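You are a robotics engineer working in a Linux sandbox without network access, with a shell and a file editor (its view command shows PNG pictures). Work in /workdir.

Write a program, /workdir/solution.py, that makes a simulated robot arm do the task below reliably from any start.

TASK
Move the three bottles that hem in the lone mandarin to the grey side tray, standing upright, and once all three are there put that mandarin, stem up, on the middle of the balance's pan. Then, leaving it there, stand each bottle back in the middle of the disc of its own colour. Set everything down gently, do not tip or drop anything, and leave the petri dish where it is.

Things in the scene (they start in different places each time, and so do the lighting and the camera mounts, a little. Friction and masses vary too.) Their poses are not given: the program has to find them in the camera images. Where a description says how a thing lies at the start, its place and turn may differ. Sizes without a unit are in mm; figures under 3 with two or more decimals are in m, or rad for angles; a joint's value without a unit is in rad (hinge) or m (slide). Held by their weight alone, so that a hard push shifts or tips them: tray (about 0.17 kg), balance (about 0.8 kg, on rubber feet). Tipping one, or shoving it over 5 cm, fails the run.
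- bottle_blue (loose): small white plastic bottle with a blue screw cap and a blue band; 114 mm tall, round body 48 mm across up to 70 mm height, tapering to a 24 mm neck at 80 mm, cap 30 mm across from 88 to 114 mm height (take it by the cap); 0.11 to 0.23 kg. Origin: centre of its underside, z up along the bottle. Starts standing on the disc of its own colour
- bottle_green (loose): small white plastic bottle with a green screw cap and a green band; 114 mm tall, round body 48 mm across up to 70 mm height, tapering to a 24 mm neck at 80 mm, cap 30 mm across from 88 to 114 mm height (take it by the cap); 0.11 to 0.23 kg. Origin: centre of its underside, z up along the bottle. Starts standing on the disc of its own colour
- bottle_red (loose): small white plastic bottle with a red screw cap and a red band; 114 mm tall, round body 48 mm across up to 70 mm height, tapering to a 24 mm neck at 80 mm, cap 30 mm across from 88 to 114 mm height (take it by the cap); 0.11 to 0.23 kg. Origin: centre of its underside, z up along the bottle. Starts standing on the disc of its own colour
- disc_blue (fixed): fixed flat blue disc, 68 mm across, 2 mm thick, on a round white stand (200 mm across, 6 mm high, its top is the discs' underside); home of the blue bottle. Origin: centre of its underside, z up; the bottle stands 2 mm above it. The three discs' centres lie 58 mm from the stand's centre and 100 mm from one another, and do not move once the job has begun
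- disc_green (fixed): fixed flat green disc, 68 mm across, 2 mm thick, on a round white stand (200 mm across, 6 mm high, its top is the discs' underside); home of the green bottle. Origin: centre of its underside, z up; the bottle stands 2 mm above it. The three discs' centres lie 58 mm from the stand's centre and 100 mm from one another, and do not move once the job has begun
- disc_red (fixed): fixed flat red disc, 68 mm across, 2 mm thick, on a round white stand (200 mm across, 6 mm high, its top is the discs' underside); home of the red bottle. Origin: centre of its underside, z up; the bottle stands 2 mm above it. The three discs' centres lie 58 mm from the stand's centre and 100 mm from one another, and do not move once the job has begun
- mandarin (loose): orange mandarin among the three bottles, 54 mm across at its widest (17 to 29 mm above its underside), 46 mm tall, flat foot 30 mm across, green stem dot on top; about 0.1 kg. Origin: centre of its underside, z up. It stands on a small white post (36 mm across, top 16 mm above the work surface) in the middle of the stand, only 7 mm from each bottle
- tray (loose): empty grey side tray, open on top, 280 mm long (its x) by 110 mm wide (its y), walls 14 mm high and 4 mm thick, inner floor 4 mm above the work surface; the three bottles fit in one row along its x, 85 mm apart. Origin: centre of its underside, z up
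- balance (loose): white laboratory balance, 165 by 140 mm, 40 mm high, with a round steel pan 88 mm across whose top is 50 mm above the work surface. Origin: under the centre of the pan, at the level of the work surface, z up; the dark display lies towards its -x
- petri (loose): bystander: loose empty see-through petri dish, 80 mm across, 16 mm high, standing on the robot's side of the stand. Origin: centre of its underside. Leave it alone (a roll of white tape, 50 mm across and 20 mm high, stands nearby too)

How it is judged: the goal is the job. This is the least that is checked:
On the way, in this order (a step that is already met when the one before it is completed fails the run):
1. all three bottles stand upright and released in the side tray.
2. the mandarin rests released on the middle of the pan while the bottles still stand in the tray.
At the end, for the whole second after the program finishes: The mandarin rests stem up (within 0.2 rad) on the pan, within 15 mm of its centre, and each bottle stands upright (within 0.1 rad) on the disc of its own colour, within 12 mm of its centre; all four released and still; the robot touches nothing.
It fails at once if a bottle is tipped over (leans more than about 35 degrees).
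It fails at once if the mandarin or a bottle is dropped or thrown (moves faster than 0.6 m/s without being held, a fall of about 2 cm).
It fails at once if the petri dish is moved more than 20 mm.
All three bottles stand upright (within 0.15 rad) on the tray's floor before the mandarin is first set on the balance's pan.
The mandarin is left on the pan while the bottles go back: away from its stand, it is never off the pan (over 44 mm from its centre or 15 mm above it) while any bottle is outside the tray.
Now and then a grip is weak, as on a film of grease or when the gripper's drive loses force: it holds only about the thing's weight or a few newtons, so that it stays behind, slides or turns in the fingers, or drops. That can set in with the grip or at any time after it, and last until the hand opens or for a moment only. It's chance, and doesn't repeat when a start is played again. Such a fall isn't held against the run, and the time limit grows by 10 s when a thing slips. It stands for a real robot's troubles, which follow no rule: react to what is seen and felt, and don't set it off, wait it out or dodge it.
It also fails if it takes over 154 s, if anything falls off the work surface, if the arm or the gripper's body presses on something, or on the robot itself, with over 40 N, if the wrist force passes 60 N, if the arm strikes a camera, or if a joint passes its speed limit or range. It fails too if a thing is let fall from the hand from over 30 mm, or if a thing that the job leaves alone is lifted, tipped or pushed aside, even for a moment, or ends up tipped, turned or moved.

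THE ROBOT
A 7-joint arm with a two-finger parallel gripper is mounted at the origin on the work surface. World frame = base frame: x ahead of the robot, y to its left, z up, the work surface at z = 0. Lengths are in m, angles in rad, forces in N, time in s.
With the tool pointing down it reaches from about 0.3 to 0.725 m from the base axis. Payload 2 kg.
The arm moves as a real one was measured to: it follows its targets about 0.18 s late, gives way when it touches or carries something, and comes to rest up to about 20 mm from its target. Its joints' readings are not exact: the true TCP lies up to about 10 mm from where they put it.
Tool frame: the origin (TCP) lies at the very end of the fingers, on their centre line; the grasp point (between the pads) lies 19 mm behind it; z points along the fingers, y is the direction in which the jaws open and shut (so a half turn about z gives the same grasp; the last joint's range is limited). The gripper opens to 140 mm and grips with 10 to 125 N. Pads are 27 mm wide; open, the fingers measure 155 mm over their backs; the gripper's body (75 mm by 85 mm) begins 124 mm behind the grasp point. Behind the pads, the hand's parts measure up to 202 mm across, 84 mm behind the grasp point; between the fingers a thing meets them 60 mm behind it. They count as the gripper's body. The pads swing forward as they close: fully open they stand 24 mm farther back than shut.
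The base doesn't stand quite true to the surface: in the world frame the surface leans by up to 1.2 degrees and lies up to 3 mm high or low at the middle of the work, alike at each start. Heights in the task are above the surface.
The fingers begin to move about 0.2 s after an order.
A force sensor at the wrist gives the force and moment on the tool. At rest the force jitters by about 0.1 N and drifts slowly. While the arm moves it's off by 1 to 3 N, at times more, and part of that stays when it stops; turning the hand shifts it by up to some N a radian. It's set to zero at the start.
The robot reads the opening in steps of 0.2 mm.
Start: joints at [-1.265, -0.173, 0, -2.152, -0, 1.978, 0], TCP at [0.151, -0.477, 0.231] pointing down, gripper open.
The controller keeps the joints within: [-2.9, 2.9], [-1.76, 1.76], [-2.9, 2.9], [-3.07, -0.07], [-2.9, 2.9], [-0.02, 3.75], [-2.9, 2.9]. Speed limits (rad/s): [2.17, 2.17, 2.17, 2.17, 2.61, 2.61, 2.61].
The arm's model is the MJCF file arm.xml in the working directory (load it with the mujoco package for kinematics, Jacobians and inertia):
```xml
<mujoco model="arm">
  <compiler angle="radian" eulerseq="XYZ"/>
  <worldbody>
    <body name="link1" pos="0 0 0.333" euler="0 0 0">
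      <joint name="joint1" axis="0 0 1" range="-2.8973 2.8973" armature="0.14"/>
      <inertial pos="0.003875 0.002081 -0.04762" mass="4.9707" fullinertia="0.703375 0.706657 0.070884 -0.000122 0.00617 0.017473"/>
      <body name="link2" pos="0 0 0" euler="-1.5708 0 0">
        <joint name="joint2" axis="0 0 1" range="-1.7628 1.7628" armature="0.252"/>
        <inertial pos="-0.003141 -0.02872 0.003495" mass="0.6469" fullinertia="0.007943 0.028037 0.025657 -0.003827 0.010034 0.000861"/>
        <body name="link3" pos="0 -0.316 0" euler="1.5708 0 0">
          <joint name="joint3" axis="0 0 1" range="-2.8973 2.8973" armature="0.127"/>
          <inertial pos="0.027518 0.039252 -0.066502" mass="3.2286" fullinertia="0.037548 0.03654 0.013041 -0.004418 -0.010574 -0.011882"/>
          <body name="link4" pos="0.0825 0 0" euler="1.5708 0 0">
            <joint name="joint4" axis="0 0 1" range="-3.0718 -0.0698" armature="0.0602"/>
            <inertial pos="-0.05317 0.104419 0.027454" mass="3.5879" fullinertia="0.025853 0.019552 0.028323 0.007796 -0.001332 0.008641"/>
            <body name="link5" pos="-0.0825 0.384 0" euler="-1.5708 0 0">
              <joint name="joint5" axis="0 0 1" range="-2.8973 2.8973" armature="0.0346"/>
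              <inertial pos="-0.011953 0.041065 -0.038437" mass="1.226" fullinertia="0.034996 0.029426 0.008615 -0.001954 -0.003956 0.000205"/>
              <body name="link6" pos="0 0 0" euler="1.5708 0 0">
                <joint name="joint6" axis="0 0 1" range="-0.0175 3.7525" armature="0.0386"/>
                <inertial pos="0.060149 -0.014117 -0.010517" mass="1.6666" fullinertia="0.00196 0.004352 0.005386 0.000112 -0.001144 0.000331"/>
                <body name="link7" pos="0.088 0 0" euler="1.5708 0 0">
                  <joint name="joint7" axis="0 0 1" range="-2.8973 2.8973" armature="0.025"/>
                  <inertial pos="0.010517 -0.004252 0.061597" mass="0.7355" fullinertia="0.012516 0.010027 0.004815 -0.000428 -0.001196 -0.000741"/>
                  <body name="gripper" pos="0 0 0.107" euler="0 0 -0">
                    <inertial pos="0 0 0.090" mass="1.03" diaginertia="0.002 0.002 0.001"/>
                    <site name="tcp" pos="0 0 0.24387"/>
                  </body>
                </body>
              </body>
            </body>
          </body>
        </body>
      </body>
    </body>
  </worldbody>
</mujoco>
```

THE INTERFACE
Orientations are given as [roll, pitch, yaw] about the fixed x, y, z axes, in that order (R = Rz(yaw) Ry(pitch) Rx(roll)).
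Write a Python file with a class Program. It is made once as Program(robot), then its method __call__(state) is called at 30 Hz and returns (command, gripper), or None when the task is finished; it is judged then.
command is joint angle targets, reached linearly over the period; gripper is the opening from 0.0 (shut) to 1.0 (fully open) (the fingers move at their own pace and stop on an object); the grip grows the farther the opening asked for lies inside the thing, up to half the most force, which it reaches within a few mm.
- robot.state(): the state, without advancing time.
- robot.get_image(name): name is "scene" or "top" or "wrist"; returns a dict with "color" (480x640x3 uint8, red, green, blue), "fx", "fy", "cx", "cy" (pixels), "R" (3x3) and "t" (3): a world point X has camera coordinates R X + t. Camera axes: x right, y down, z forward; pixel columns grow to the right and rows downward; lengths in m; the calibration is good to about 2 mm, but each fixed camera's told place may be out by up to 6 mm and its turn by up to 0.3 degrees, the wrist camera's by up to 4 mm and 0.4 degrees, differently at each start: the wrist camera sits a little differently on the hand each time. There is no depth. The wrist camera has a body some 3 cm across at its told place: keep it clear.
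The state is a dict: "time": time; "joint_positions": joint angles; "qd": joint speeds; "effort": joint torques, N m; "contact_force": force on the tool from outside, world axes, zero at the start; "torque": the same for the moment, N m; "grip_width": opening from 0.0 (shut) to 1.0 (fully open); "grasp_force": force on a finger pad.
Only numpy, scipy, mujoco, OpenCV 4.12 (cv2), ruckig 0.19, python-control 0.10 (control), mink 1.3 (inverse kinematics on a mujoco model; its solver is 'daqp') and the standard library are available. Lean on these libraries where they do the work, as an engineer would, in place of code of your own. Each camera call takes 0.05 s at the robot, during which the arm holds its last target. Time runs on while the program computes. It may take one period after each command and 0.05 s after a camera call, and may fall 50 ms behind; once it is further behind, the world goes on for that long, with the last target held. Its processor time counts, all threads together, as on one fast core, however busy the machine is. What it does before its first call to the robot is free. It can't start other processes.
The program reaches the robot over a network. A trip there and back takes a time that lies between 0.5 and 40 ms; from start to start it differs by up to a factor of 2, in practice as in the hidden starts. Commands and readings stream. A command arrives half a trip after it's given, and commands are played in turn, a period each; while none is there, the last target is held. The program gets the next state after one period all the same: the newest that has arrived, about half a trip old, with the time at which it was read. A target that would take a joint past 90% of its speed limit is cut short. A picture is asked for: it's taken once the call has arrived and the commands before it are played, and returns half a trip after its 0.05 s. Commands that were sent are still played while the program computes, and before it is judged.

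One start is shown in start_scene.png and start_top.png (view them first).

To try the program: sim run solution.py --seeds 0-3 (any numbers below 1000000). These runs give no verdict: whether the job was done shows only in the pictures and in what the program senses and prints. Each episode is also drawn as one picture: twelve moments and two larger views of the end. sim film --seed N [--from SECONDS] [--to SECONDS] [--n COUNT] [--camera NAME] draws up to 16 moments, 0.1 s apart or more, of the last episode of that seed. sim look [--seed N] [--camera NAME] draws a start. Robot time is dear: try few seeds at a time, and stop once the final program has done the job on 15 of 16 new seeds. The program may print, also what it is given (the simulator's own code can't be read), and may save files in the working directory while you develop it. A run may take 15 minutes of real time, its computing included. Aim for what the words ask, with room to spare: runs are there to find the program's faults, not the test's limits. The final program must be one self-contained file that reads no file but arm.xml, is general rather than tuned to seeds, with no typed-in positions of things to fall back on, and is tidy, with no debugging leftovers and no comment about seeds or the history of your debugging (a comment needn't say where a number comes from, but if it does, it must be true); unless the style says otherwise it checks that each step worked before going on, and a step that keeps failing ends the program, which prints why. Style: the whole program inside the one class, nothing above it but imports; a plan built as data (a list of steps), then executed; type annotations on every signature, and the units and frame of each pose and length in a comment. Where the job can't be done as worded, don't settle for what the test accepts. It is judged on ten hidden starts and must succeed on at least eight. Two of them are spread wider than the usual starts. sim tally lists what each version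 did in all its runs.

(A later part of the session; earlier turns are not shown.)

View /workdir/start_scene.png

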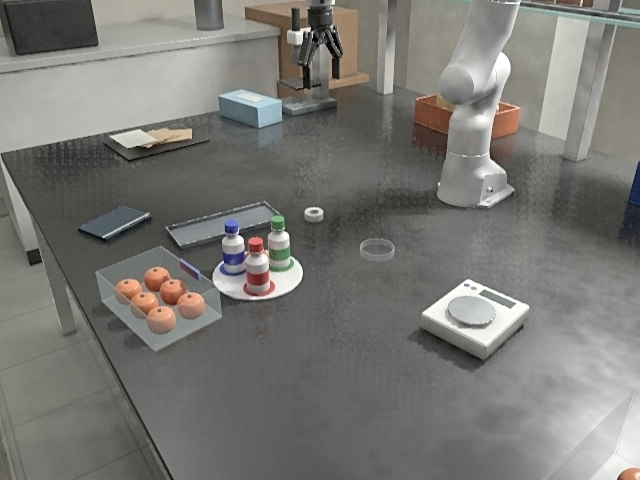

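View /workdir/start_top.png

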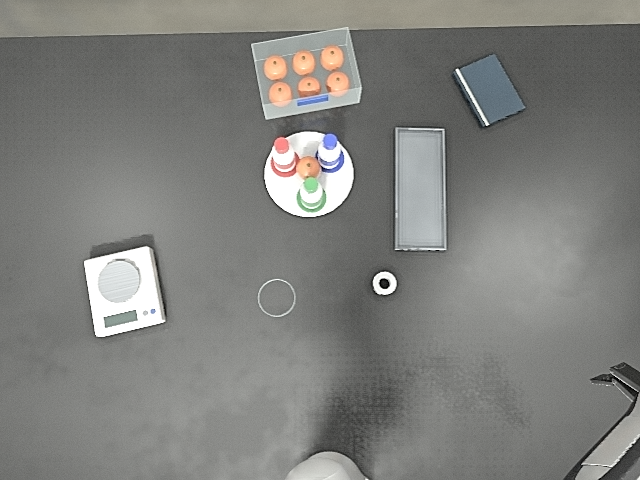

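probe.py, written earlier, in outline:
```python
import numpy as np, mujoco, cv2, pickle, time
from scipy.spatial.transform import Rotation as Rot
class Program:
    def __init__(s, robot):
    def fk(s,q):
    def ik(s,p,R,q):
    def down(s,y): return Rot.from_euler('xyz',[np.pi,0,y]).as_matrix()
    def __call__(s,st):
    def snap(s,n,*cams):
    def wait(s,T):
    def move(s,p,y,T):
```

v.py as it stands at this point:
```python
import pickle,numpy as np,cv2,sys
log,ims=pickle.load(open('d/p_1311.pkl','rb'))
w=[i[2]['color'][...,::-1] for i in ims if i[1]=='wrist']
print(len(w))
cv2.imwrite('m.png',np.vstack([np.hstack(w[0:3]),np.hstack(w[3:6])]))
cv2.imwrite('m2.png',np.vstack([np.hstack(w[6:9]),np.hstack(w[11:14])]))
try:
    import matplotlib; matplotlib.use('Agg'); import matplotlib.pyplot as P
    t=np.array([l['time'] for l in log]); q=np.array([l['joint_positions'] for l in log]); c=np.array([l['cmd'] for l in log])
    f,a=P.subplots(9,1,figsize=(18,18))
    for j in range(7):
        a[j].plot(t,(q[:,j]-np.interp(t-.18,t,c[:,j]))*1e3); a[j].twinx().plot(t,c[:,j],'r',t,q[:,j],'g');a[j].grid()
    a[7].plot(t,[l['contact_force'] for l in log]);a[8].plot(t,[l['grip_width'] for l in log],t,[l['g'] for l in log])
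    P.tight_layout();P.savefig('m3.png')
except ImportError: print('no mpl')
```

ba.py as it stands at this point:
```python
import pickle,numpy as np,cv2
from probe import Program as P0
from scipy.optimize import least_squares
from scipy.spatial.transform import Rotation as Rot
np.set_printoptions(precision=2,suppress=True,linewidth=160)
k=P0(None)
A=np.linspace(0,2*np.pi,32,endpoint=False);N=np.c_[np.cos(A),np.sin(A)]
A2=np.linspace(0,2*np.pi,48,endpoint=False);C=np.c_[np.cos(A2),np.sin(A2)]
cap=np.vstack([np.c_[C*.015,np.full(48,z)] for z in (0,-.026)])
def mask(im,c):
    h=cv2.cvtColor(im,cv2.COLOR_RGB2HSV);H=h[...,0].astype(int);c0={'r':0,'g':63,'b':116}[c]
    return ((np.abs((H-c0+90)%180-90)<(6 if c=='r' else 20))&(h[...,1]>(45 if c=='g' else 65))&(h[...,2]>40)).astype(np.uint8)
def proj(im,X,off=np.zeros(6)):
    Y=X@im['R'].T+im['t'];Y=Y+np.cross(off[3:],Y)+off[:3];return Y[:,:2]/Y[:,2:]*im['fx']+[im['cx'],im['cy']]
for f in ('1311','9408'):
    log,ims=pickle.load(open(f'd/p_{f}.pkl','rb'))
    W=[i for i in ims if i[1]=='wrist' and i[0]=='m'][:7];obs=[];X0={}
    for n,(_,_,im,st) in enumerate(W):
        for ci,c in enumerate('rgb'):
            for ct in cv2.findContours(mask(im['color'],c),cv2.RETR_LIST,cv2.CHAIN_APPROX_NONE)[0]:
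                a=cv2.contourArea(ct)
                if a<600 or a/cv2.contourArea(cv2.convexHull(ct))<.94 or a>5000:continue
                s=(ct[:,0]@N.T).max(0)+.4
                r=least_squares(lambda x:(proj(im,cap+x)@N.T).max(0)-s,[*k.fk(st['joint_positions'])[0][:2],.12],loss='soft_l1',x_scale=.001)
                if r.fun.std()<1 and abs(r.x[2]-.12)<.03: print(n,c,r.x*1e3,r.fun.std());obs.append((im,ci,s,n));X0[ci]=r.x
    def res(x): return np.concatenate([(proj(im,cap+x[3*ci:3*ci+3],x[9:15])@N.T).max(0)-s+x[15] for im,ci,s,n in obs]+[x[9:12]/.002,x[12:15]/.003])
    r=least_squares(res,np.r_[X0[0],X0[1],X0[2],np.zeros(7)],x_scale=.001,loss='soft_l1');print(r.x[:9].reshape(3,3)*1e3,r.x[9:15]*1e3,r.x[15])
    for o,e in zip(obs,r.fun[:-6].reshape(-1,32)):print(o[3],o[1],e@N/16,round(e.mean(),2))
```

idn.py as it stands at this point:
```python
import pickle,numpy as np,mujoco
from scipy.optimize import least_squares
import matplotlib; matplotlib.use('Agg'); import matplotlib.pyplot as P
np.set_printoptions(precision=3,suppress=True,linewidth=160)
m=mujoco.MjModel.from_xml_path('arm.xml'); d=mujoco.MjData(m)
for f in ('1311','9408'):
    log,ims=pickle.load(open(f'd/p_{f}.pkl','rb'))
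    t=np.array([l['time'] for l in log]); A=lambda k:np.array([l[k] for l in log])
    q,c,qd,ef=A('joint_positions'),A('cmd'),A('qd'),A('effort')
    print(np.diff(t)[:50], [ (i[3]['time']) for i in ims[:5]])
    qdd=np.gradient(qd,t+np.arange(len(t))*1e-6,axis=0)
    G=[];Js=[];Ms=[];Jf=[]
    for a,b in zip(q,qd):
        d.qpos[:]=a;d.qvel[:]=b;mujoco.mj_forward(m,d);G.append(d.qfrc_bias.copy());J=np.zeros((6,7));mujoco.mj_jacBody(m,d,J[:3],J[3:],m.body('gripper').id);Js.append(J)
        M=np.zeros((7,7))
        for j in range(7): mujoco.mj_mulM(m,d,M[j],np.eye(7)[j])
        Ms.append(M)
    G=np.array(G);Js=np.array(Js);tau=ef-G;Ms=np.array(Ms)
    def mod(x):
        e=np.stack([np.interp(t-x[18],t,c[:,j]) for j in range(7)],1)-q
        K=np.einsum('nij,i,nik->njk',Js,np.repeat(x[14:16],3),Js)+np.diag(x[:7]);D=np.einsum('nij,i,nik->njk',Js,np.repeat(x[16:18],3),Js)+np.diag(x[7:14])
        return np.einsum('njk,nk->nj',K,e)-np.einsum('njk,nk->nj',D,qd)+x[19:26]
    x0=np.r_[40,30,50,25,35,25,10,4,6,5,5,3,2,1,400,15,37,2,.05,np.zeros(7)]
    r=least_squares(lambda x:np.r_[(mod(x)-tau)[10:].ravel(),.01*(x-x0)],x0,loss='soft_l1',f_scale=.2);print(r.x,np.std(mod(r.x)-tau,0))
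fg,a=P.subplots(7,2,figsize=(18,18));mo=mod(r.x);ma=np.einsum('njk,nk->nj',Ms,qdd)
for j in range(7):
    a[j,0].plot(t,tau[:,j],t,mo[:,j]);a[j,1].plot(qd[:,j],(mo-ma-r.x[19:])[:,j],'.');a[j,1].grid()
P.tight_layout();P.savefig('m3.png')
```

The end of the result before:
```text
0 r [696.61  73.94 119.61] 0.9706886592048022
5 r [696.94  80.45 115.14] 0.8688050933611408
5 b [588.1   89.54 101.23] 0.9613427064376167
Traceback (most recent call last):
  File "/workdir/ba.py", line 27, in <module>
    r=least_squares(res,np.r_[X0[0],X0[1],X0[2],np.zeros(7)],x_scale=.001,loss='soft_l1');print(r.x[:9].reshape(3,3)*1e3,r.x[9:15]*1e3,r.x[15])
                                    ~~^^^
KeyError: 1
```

```bash
cd /workdir; sed -i 's/if r.fun.std()<1 and abs(r.x\[2\]-.12)<.03: print/if r.fun.std()<2 and abs(r.x[2]-.12)<.04: T.append(tile(im,r.x));print/; s/^for f in/T=[]\ndef tile(im,x):\n    P=proj(im,cap+x);u,v=P.mean(0).astype(int);o=cv2.resize(cv2.getRectSubPix(im["color"],(81,81),(int(u),int(v)))[...,::-1],None,fx=5,fy=5,interpolation=0)\n    for p in (P-[u-40.5,v-40.5])*5: cv2.circle(o,tuple(p.astype(int)),1,(0,0,0),-1)\n    return o\nfor f in/' ba.py; echo "cv2.imwrite('m.png',np.vstack([np.hstack(T[i:i+4]) for i in (0,4,8)]))" >> ba.py; python ba.py
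```

View /workdir/m.png

```text
0 r [696.61  73.94 119.61] 0.9706886592048022
1 g [664.94 170.47  82.49] 1.4581388214589046
1 b [594.86  74.3   90.13] 1.3878210083638696
2 g [662.17 171.33  93.69] 1.5342143667375332
2 b [593.52  77.25 101.78] 1.4315936588625957
3 g [662.54 171.34  92.86] 1.5512970377713216
3 b [593.46  77.11 101.29] 1.5018541554203895
4 g [661.17 170.75  96.15] 1.4367275674431115
4 b [593.21  77.65 103.59] 1.3191596689313994
5 r [696.94  80.45 115.14] 0.8688050933611408
5 g [653.15 185.63  94.96] 1.1584423512944464
5 b [588.1   89.54 101.23] 0.9613427064376167
6 r [692.03  67.14 113.67] 1.0322408108293655
6 g [651.39 158.93  92.26] 1.2542324134491267
[[692.87  72.47 105.21]
 [647.16 173.79 105.17]
 [583.53  81.74 104.89]] [-3.   11.13 -0.29  3.79  1.99  3.15] -0.6989880058937571
0 0 [-0.73  0.8 ] -1.63
1 1 [ 0.81 -0.82] 1.07
1 2 [-0.32 -0.74] 0.77
2 1 [-0.49 -0.86] 0.75
2 2 [0.22 0.05] 0.04
3 1 [-0.46 -0.97] 0.8
3 2 [0.15 0.18] 0.04
4 1 [ 0.32 -0.56] 0.52
4 2 [0.67 0.27] -0.25
5 0 [0.95 1.13] -1.49
5 1 [-1.44 -0.58] 0.37
5 2 [ 0.   -0.27] -0.16
6 0 [-0.25  0.64] -1.54
6 1 [-0.11 -0.51] 0.69
0 r [565.24 -93.45 118.68] 0.3384193794741073
0 g [673.16 -81.33  93.39] 0.8059914133549823
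0 b [ 624.57 -182.92  101.44] 0.7342842811752334
1 r [564.31 -93.24 115.23] 0.4501523490910637
1 g [673.43 -80.8   96.16] 1.0772509347380952
1 b [ 623.78 -181.74  107.  ] 1.0253486364167474
2 r [564.   -93.02 115.56] 0.6065406346974007
2 g [675.87 -80.41  91.04] 1.4910982312596226
2 b [ 623.75 -181.3   108.98] 1.4047211690127397
3 r [564.04 -93.02 115.72] 0.5868377685193573
3 g [675.42 -80.49  92.14] 1.5105830672204823
3 b [ 623.75 -181.27  109.08] 1.439887057993583
4 r [563.9  -93.05 115.49] 0.6488125468137188
4 g [675.74 -80.77  90.85] 1.49991659756196
4 b [ 623.61 -181.31  109.16] 1.3394727694589228
5 r [556.98 -85.99 113.21] 1.4447315329013415
5 g [661.35 -67.    88.7 ] 1.2871093816044432
5 b [ 614.35 -173.09  102.06] 0.9899601454903484
6 r [ 558.89 -102.92  107.55] 0.87426025841366
6 g [668.17 -99.32  83.65] 1.3491908235421959
[[ 556.72  -94.37  112.88]
 [ 660.25  -82.78  110.13]
 [ 615.28 -179.84  112.49]] [ 2.22  5.8  -3.09 -9.22 -2.88  0.5 ] -0.9918616477831602
0 0 [ 0.41 -0.24] -0.99
0 1 [0.3  0.15] 0.18
0 2 [0.39 0.44] -0.06
1 0 [0.38 0.02] -0.72
1 1 [-0.03 -0.94] 0.45
1 2 [0.25 0.15] -0.11
2 0 [ 0.23 -0.06] -0.7
2 1 [-0.2  -1.98] 1.5
2 2 [ 0.02 -0.49] -0.06
3 0 [ 0.22 -0.09] -0.72
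3 1 [-0.14 -1.9 ] 1.45
3 2 [ 0.01 -0.55] -0.09
4 0 [0.37 0.08] -0.71
4 1 [-0.04 -1.79] 1.47
4 2 [ 0.04 -0.24] -0.1
5 0 [0.   0.33] -0.48
5 1 [-1.5  -0.95] 1.17
5 2 [-0.35 -0.08] 0.52
6 0 [-1.65  1.51] 0.04
6 1 [ 0.94 -1.34] 1.47
```

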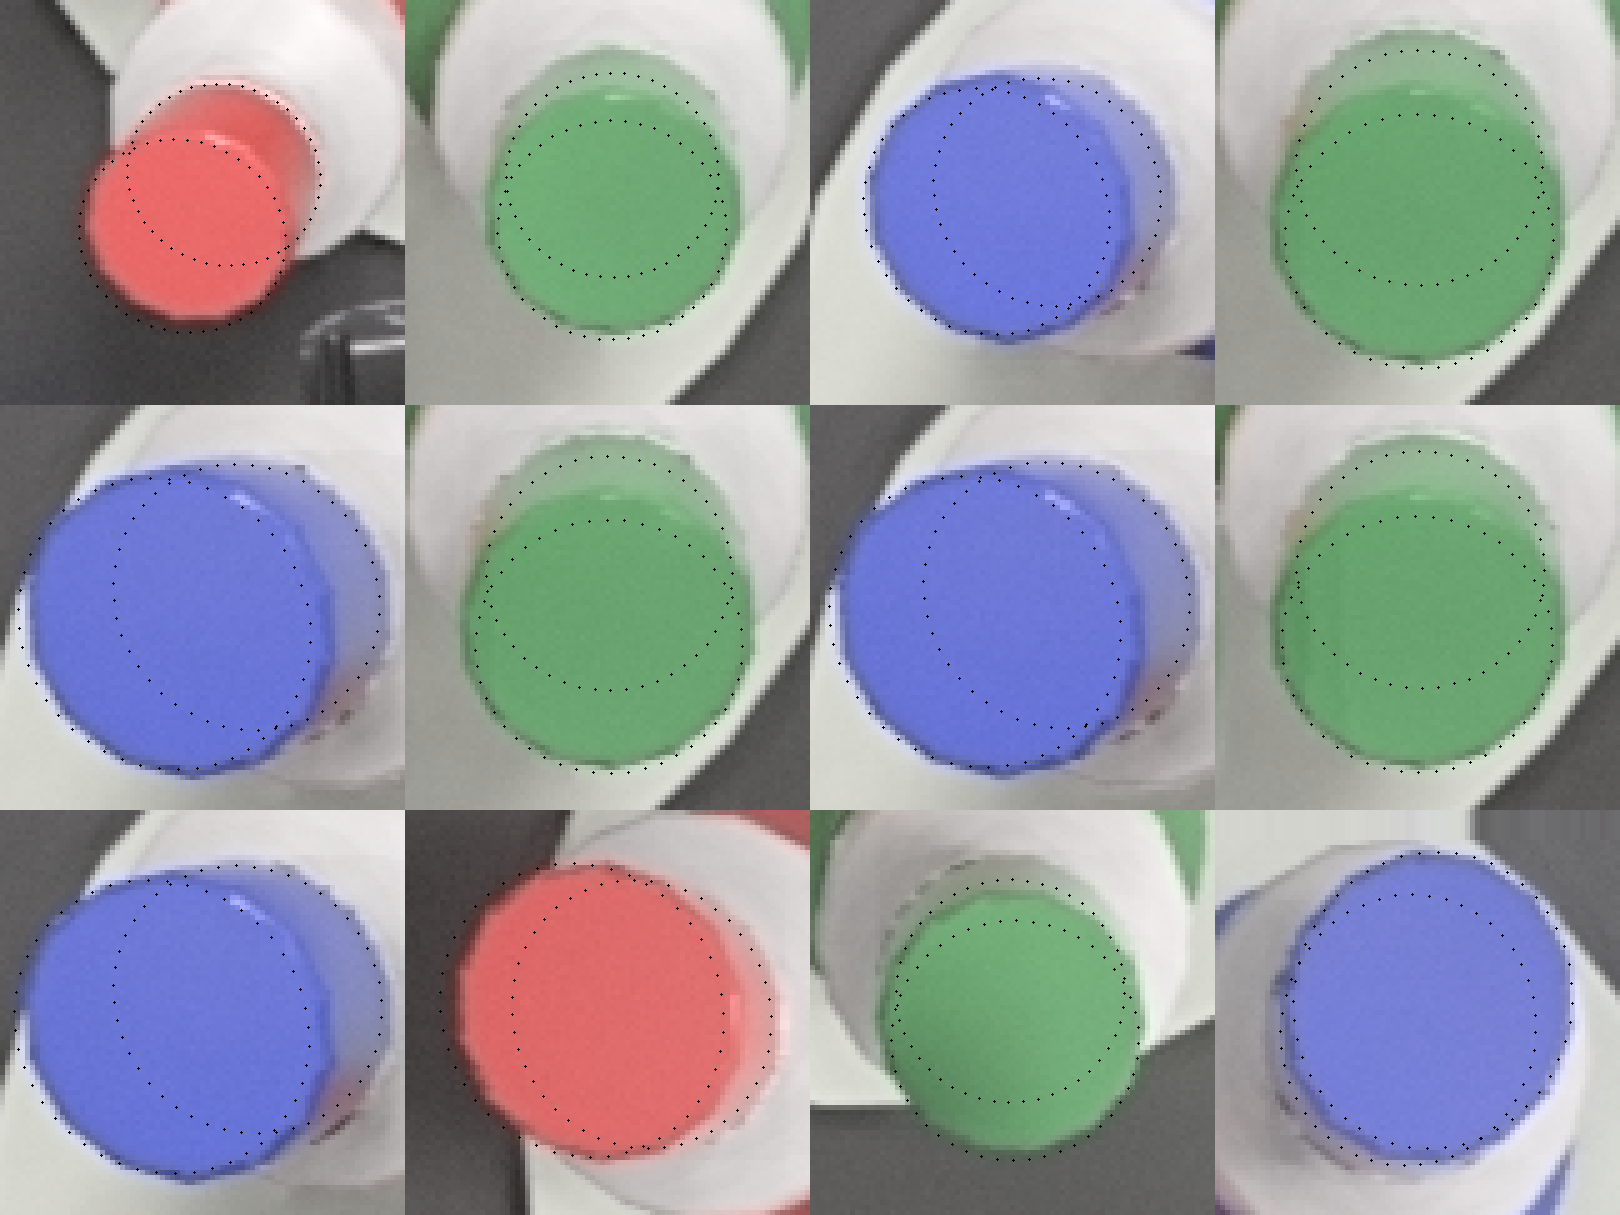

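```bash
cd /workdir; cat > ba2.py <<'E'
import pickle,numpy as np,cv2
from probe import Program as P0
from scipy.optimize import least_squares
np.set_printoptions(precision=2,suppress=True,linewidth=160)
k=P0(None)
A2=np.linspace(0,2*np.pi,60,endpoint=False);C=np.c_[np.cos(A2),np.sin(A2),0*A2]
def mask(im,c):
    h=cv2.cvtColor(im,cv2.COLOR_RGB2HSV);H=h[...,0].astype(int);c0={'r':0,'g':63,'b':116}[c]
    return ((np.abs((H-c0+90)%180-90)<(6 if c=='r' else 20))&(h[...,1]>(55 if c=='g' else 85))&(h[...,2]>40)).astype(np.uint8)
def proj(im,X):
    Y=X@im['R'].T+im['t'];return Y[:,:2]/Y[:,2:]*im['fx']+[im['cx'],im['cy']]
def back(im,P,z,off=np.zeros(6)):
    r=np.c_[(P-[im['cx'],im['cy']])/im['fx'],np.ones(len(P))];r=(r+np.cross(off[3:],r))@im['R'];o=im['R'].T@(off[:3]-im['t']);return o+r*((z-o[2])/r[:,2:])
def edges(im,x,rad,reach,far):
    o=-im['R'].T@im['t'];a=(x-o)[:2];a/=np.linalg.norm(a);c=C[C[:,:2]@a>far]
    P=proj(im,x+c*rad);n=proj(im,x+c*rad*1.01)-P;n/=np.linalg.norm(n,axis=1)[:,None]
    s=np.arange(-reach,reach+.1,.25);G=(P[:,None]+s[:,None]*n[:,None]).astype(np.float32)
    v=cv2.remap(im['color'].astype(np.float32),G[...,0],G[...,1],cv2.INTER_CUBIC);g=np.linalg.norm(v[:,4:]-v[:,:-4],axis=2);i=g.argmax(1)
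    return P+n*s[i+2][:,None]
T=[]
for f in ('1311','9408'):
    log,ims=pickle.load(open(f'd/p_{f}.pkl','rb'))
    W=[i for i in ims if i[1]=='wrist' and i[0]=='m'][:7];obs=[];X0={}
    for n,(_,_,im,st) in enumerate(W):
        for ci,c in enumerate('rgb'):
            for ct in cv2.findContours(mask(im['color'],c),cv2.RETR_LIST,cv2.CHAIN_APPROX_NONE)[0]:
                a=cv2.contourArea(ct)
                if a<600 or a/cv2.contourArea(cv2.convexHull(ct))<.93 or a>5000:continue
                x=back(im,ct[:,0].mean(0)[None],.115)[0]
                for reach in (7,4,2.5):
                    E=edges(im,x,.015,reach,-.3)
                    r=least_squares(lambda x:(np.linalg.norm(back(im,E,x[2])-x,axis=1)-.015)*1e3,x,loss='cauchy',f_scale=.3,x_scale=.001);x=r.x
                if r.fun.std()<.4 and abs(r.x[2]-.12)<.03: print(n,c,r.x*1e3,r.fun.std());obs.append((im,ci,E,n));X0[ci]=r.x
    def res(x): return np.concatenate([(np.linalg.norm(back(im,E,x[3*ci+2],x[9:15])-x[3*ci:3*ci+3],axis=1)-.015)*1e3+x[15] for im,ci,E,n in obs]+[x[9:12]/.004,x[12:15]/.006])
    r=least_squares(res,np.r_[X0[0],X0[1],X0[2],np.zeros(7)],x_scale=.001,loss='soft_l1');print(r.x[:9].reshape(3,3)*1e3,r.x[9:15]*1e3,r.x[15])
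    for im,ci,E,n in obs:
        z=r.x[3*ci+2];q=least_squares(lambda x:(np.linalg.norm(back(im,E,z,r.x[9:15])[:,:2]-x,axis=1)-.015)*1e3+r.x[15],r.x[3*ci:3*ci+2],x_scale=.001);print(n,ci,(q.x-r.x[3*ci:3*ci+2])*1e3)
    for n,(_,_,im,st) in enumerate(W):
        p,R=k.fk(st['joint_positions']);print(R.T@(-im['R'].T@im['t']-p)*1e3)
E
python ba2.py
```

```text
0 r [694.21  75.5  120.14] 0.2790041610913453
0 g [652.83 170.37 114.23] 0.16289174848574325
0 b [592.87  83.25 112.09] 0.14160451735729296
1 g [651.85 170.89 116.63] 0.1332815172934148
1 b [592.24  83.74 114.38] 0.14222647489381016
2 g [651.56 171.28 117.27] 0.11868466872893474
2 b [591.65  84.68 117.21] 0.3256088979466587
3 g [651.43 171.29 117.61] 0.11508755020254796
3 b [591.72  84.57 116.96] 0.32908900388761697
4 g [651.58 171.23 117.25] 0.11688485446668608
4 b [591.68  84.45 116.91] 0.234688778371465
5 r [694.13  81.83 118.51] 0.3053681651995985
5 g [650.97 178.09 116.19] 0.2646234564765283
6 r [687.79  75.34 122.54] 0.21624129086877802
6 g [645.72 168.95 118.38] 0.30766996731220314
[[689.29  80.82 123.81]
 [646.56 174.37 123.57]
 [588.53  89.77 123.28]] [ 0.87 -0.45 -0.83  8.78  8.08 -1.7 ] 0.3386180666672209
0 0 [-0.1  -0.12]
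0 1 [ 0.15 -0.15]
0 2 [-0.   0.1]
1 1 [ 0.09 -0.13]
1 2 [0.07 0.08]
2 1 [-0.03 -0.04]
2 2 [-0.02 -0.11]
3 1 [-0.01 -0.05]
3 2 [ 0.01 -0.1 ]
4 1 [-0.07 -0.01]
4 2 [-0.07 -0.05]
5 0 [0.04 0.06]
5 1 [-0.19  0.22]
6 0 [0.05 0.05]
6 1 [0.07 0.29]
[ -78.96   17.03 -224.54]
[ -78.96   17.03 -224.55]
[ -78.96   17.03 -224.55]
[ -78.96   17.02 -224.55]
[ -78.96   17.03 -224.54]
[ -78.96   17.03 -224.55]
[ -78.96   17.03 -224.54]
0 r [564.77 -93.44 112.16] 0.13242265597866468
0 r [564.76 -93.44 112.15] 0.13455729413417875
0 r [564.74 -93.47 111.96] 0.13304955476121905
1 r [564.46 -93.23 113.97] 0.14197476777006549
1 g [666.5  -81.92 113.74] 0.33065640370436783
1 b [ 622.44 -177.76  113.31] 0.2778909511595204
2 r [564.22 -92.98 114.55] 0.13304330364188055
2 g [667.07 -81.55 112.41] 0.2897225166961148
2 b [ 622.32 -177.29  114.72] 0.2647204187217863
3 r [564.24 -92.97 114.59] 0.13511178291809087
3 g [667.3  -81.51 111.88] 0.31604319516791046
3 b [ 622.35 -177.28  114.74] 0.23221588455922276
4 r [564.17 -93.   114.86] 0.13551732982548198
4 g [666.99 -81.66 112.13] 0.251158753892829
4 b [ 622.01 -176.56  116.61] 0.21331239730297255
5 r [557.85 -86.14 111.61] 0.32736482407503387
5 g [661.24 -76.22 114.03] 0.29317083261160237
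5 b [ 616.94 -171.95  112.61] 0.13306626390952053
6 r [562.08 -98.9  116.03] 0.36102606709755936
6 g [663.35 -88.6  113.72] 0.15347679943099826
[[ 559.99  -94.04  121.04]
 [ 660.02  -82.63  119.89]
 [ 617.07 -176.62  120.27]] [-1.77 -3.52 -1.93  4.15  3.48 -2.31] 0.30517039622408565
0 0 [ 0.01 -0.17]
0 0 [ 0.01 -0.17]
0 0 [ 0.01 -0.19]
1 0 [ 0.01 -0.14]
1 1 [ 0.15 -0.12]
1 2 [-0.03 -0.08]
2 0 [-0.04 -0.01]
2 1 [-0.02  0.05]
2 2 [0.02 0.06]
3 0 [-0.04 -0.01]
3 1 [-0.02  0.06]
3 2 [0.03 0.05]
4 0 [-0.12  0.01]
4 1 [-0.19 -0.  ]
4 2 [-0.01  0.02]
5 0 [-0.28  0.46]
5 1 [0.03 0.1 ]
5 2 [-0.04 -0.05]
6 0 [0.46 0.53]
6 1 [ 0.03 -0.03]
[ -78.96   17.01 -224.56]
[ -78.96   17.02 -224.55]
[ -78.96   17.01 -224.56]
[ -78.96   17.01 -224.55]
[ -78.96   17.02 -224.55]
[ -78.96   17.02 -224.55]
[ -78.95   17.02 -224.55]
```

```bash
cd /workdir; cat > v.py <<'E'
import pickle,numpy as np,cv2
from probe import Program as P0
k=P0(None);T=[]
for f,off in (('1311',[ 0.87,-0.45,-0.83,8.78,8.08,-1.7]),('9408',[-1.77,-3.52,-1.93,4.15,3.48,-2.31])):
    log,ims=pickle.load(open(f'd/p_{f}.pkl','rb'));off=np.array(off)*1e-3;row=[]
    for i,w,b in ((2,.14,.024),(6,0,0),(14,.07,.004)):
        _,_,im,st=ims[i];p,R=k.fk(st['joint_positions'])
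        X=np.array([[x,y,-b] for x in(-.0135,.0135) for y in (-w/2,w/2)])@R.T+p
        Y=X@im['R'].T+im['t']-off[:3];Y-=np.cross(off[3:],Y);P=Y[:,:2]/Y[:,2:]*im['fx']+[im['cx'],im['cy']]
        o=cv2.resize(im['color'][235:355,150:550,::-1],None,fx=2.4,fy=2.4)
        for q in (P-[149.5,234.5])*2.4:cv2.circle(o,tuple(q.astype(int)),2,(0,0,255),-1)
        row.append(o)
    T.append(np.vstack(row))
cv2.imwrite('m.png',np.hstack(T))
E
python v.py
```

View /workdir/m.png

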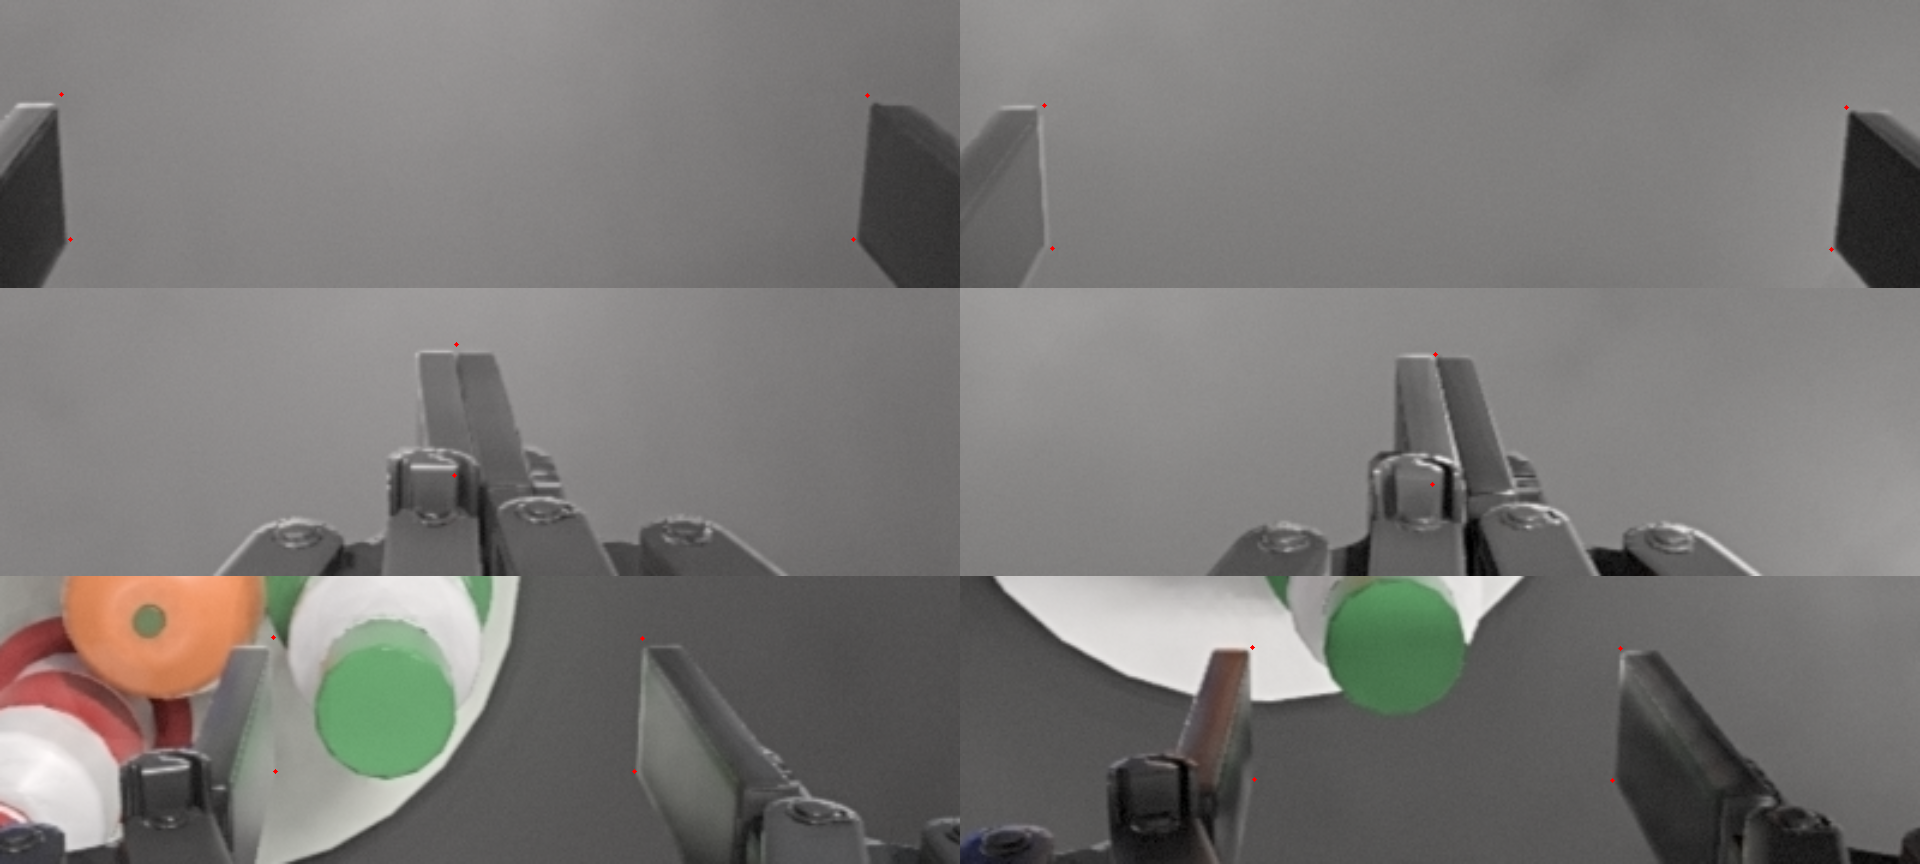

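```bash
cd /workdir; cat > snap.py <<'E'
import pickle
class Program:
    def __init__(s,r): s.r=r
    def __call__(s,st):
        o={c:s.r.get_image(c) for c in ('top','scene')}
        pickle.dump(o,open(f"d/s_{int(o['top']['color'].sum())%100000}.pkl",'wb'))
E
sim run snap.py --seeds 0-19 | tail -3; python -c "
import pickle,glob,cv2,numpy as np
I=[pickle.load(open(f,'rb'))['top']['color'][...,::-1] for f in sorted(glob.glob('d/s_*'))]
I=[cv2.resize(i,None,fx=.62,fy=.62,interpolation=cv2.INTER_AREA) for i in I]
cv2.imwrite('m.png',np.vstack([np.hstack(I[i:i+5]) for i in range(0,20,5)]))"
```

View /workdir/m.png

```text
seed 19: ran (1.41 s)
  peaks (forces smoothed over 0.04 s; joint_speed as a share of its limit): {'wrist_N': 0.05, 'joint_speed': 0.0}
20 run
```

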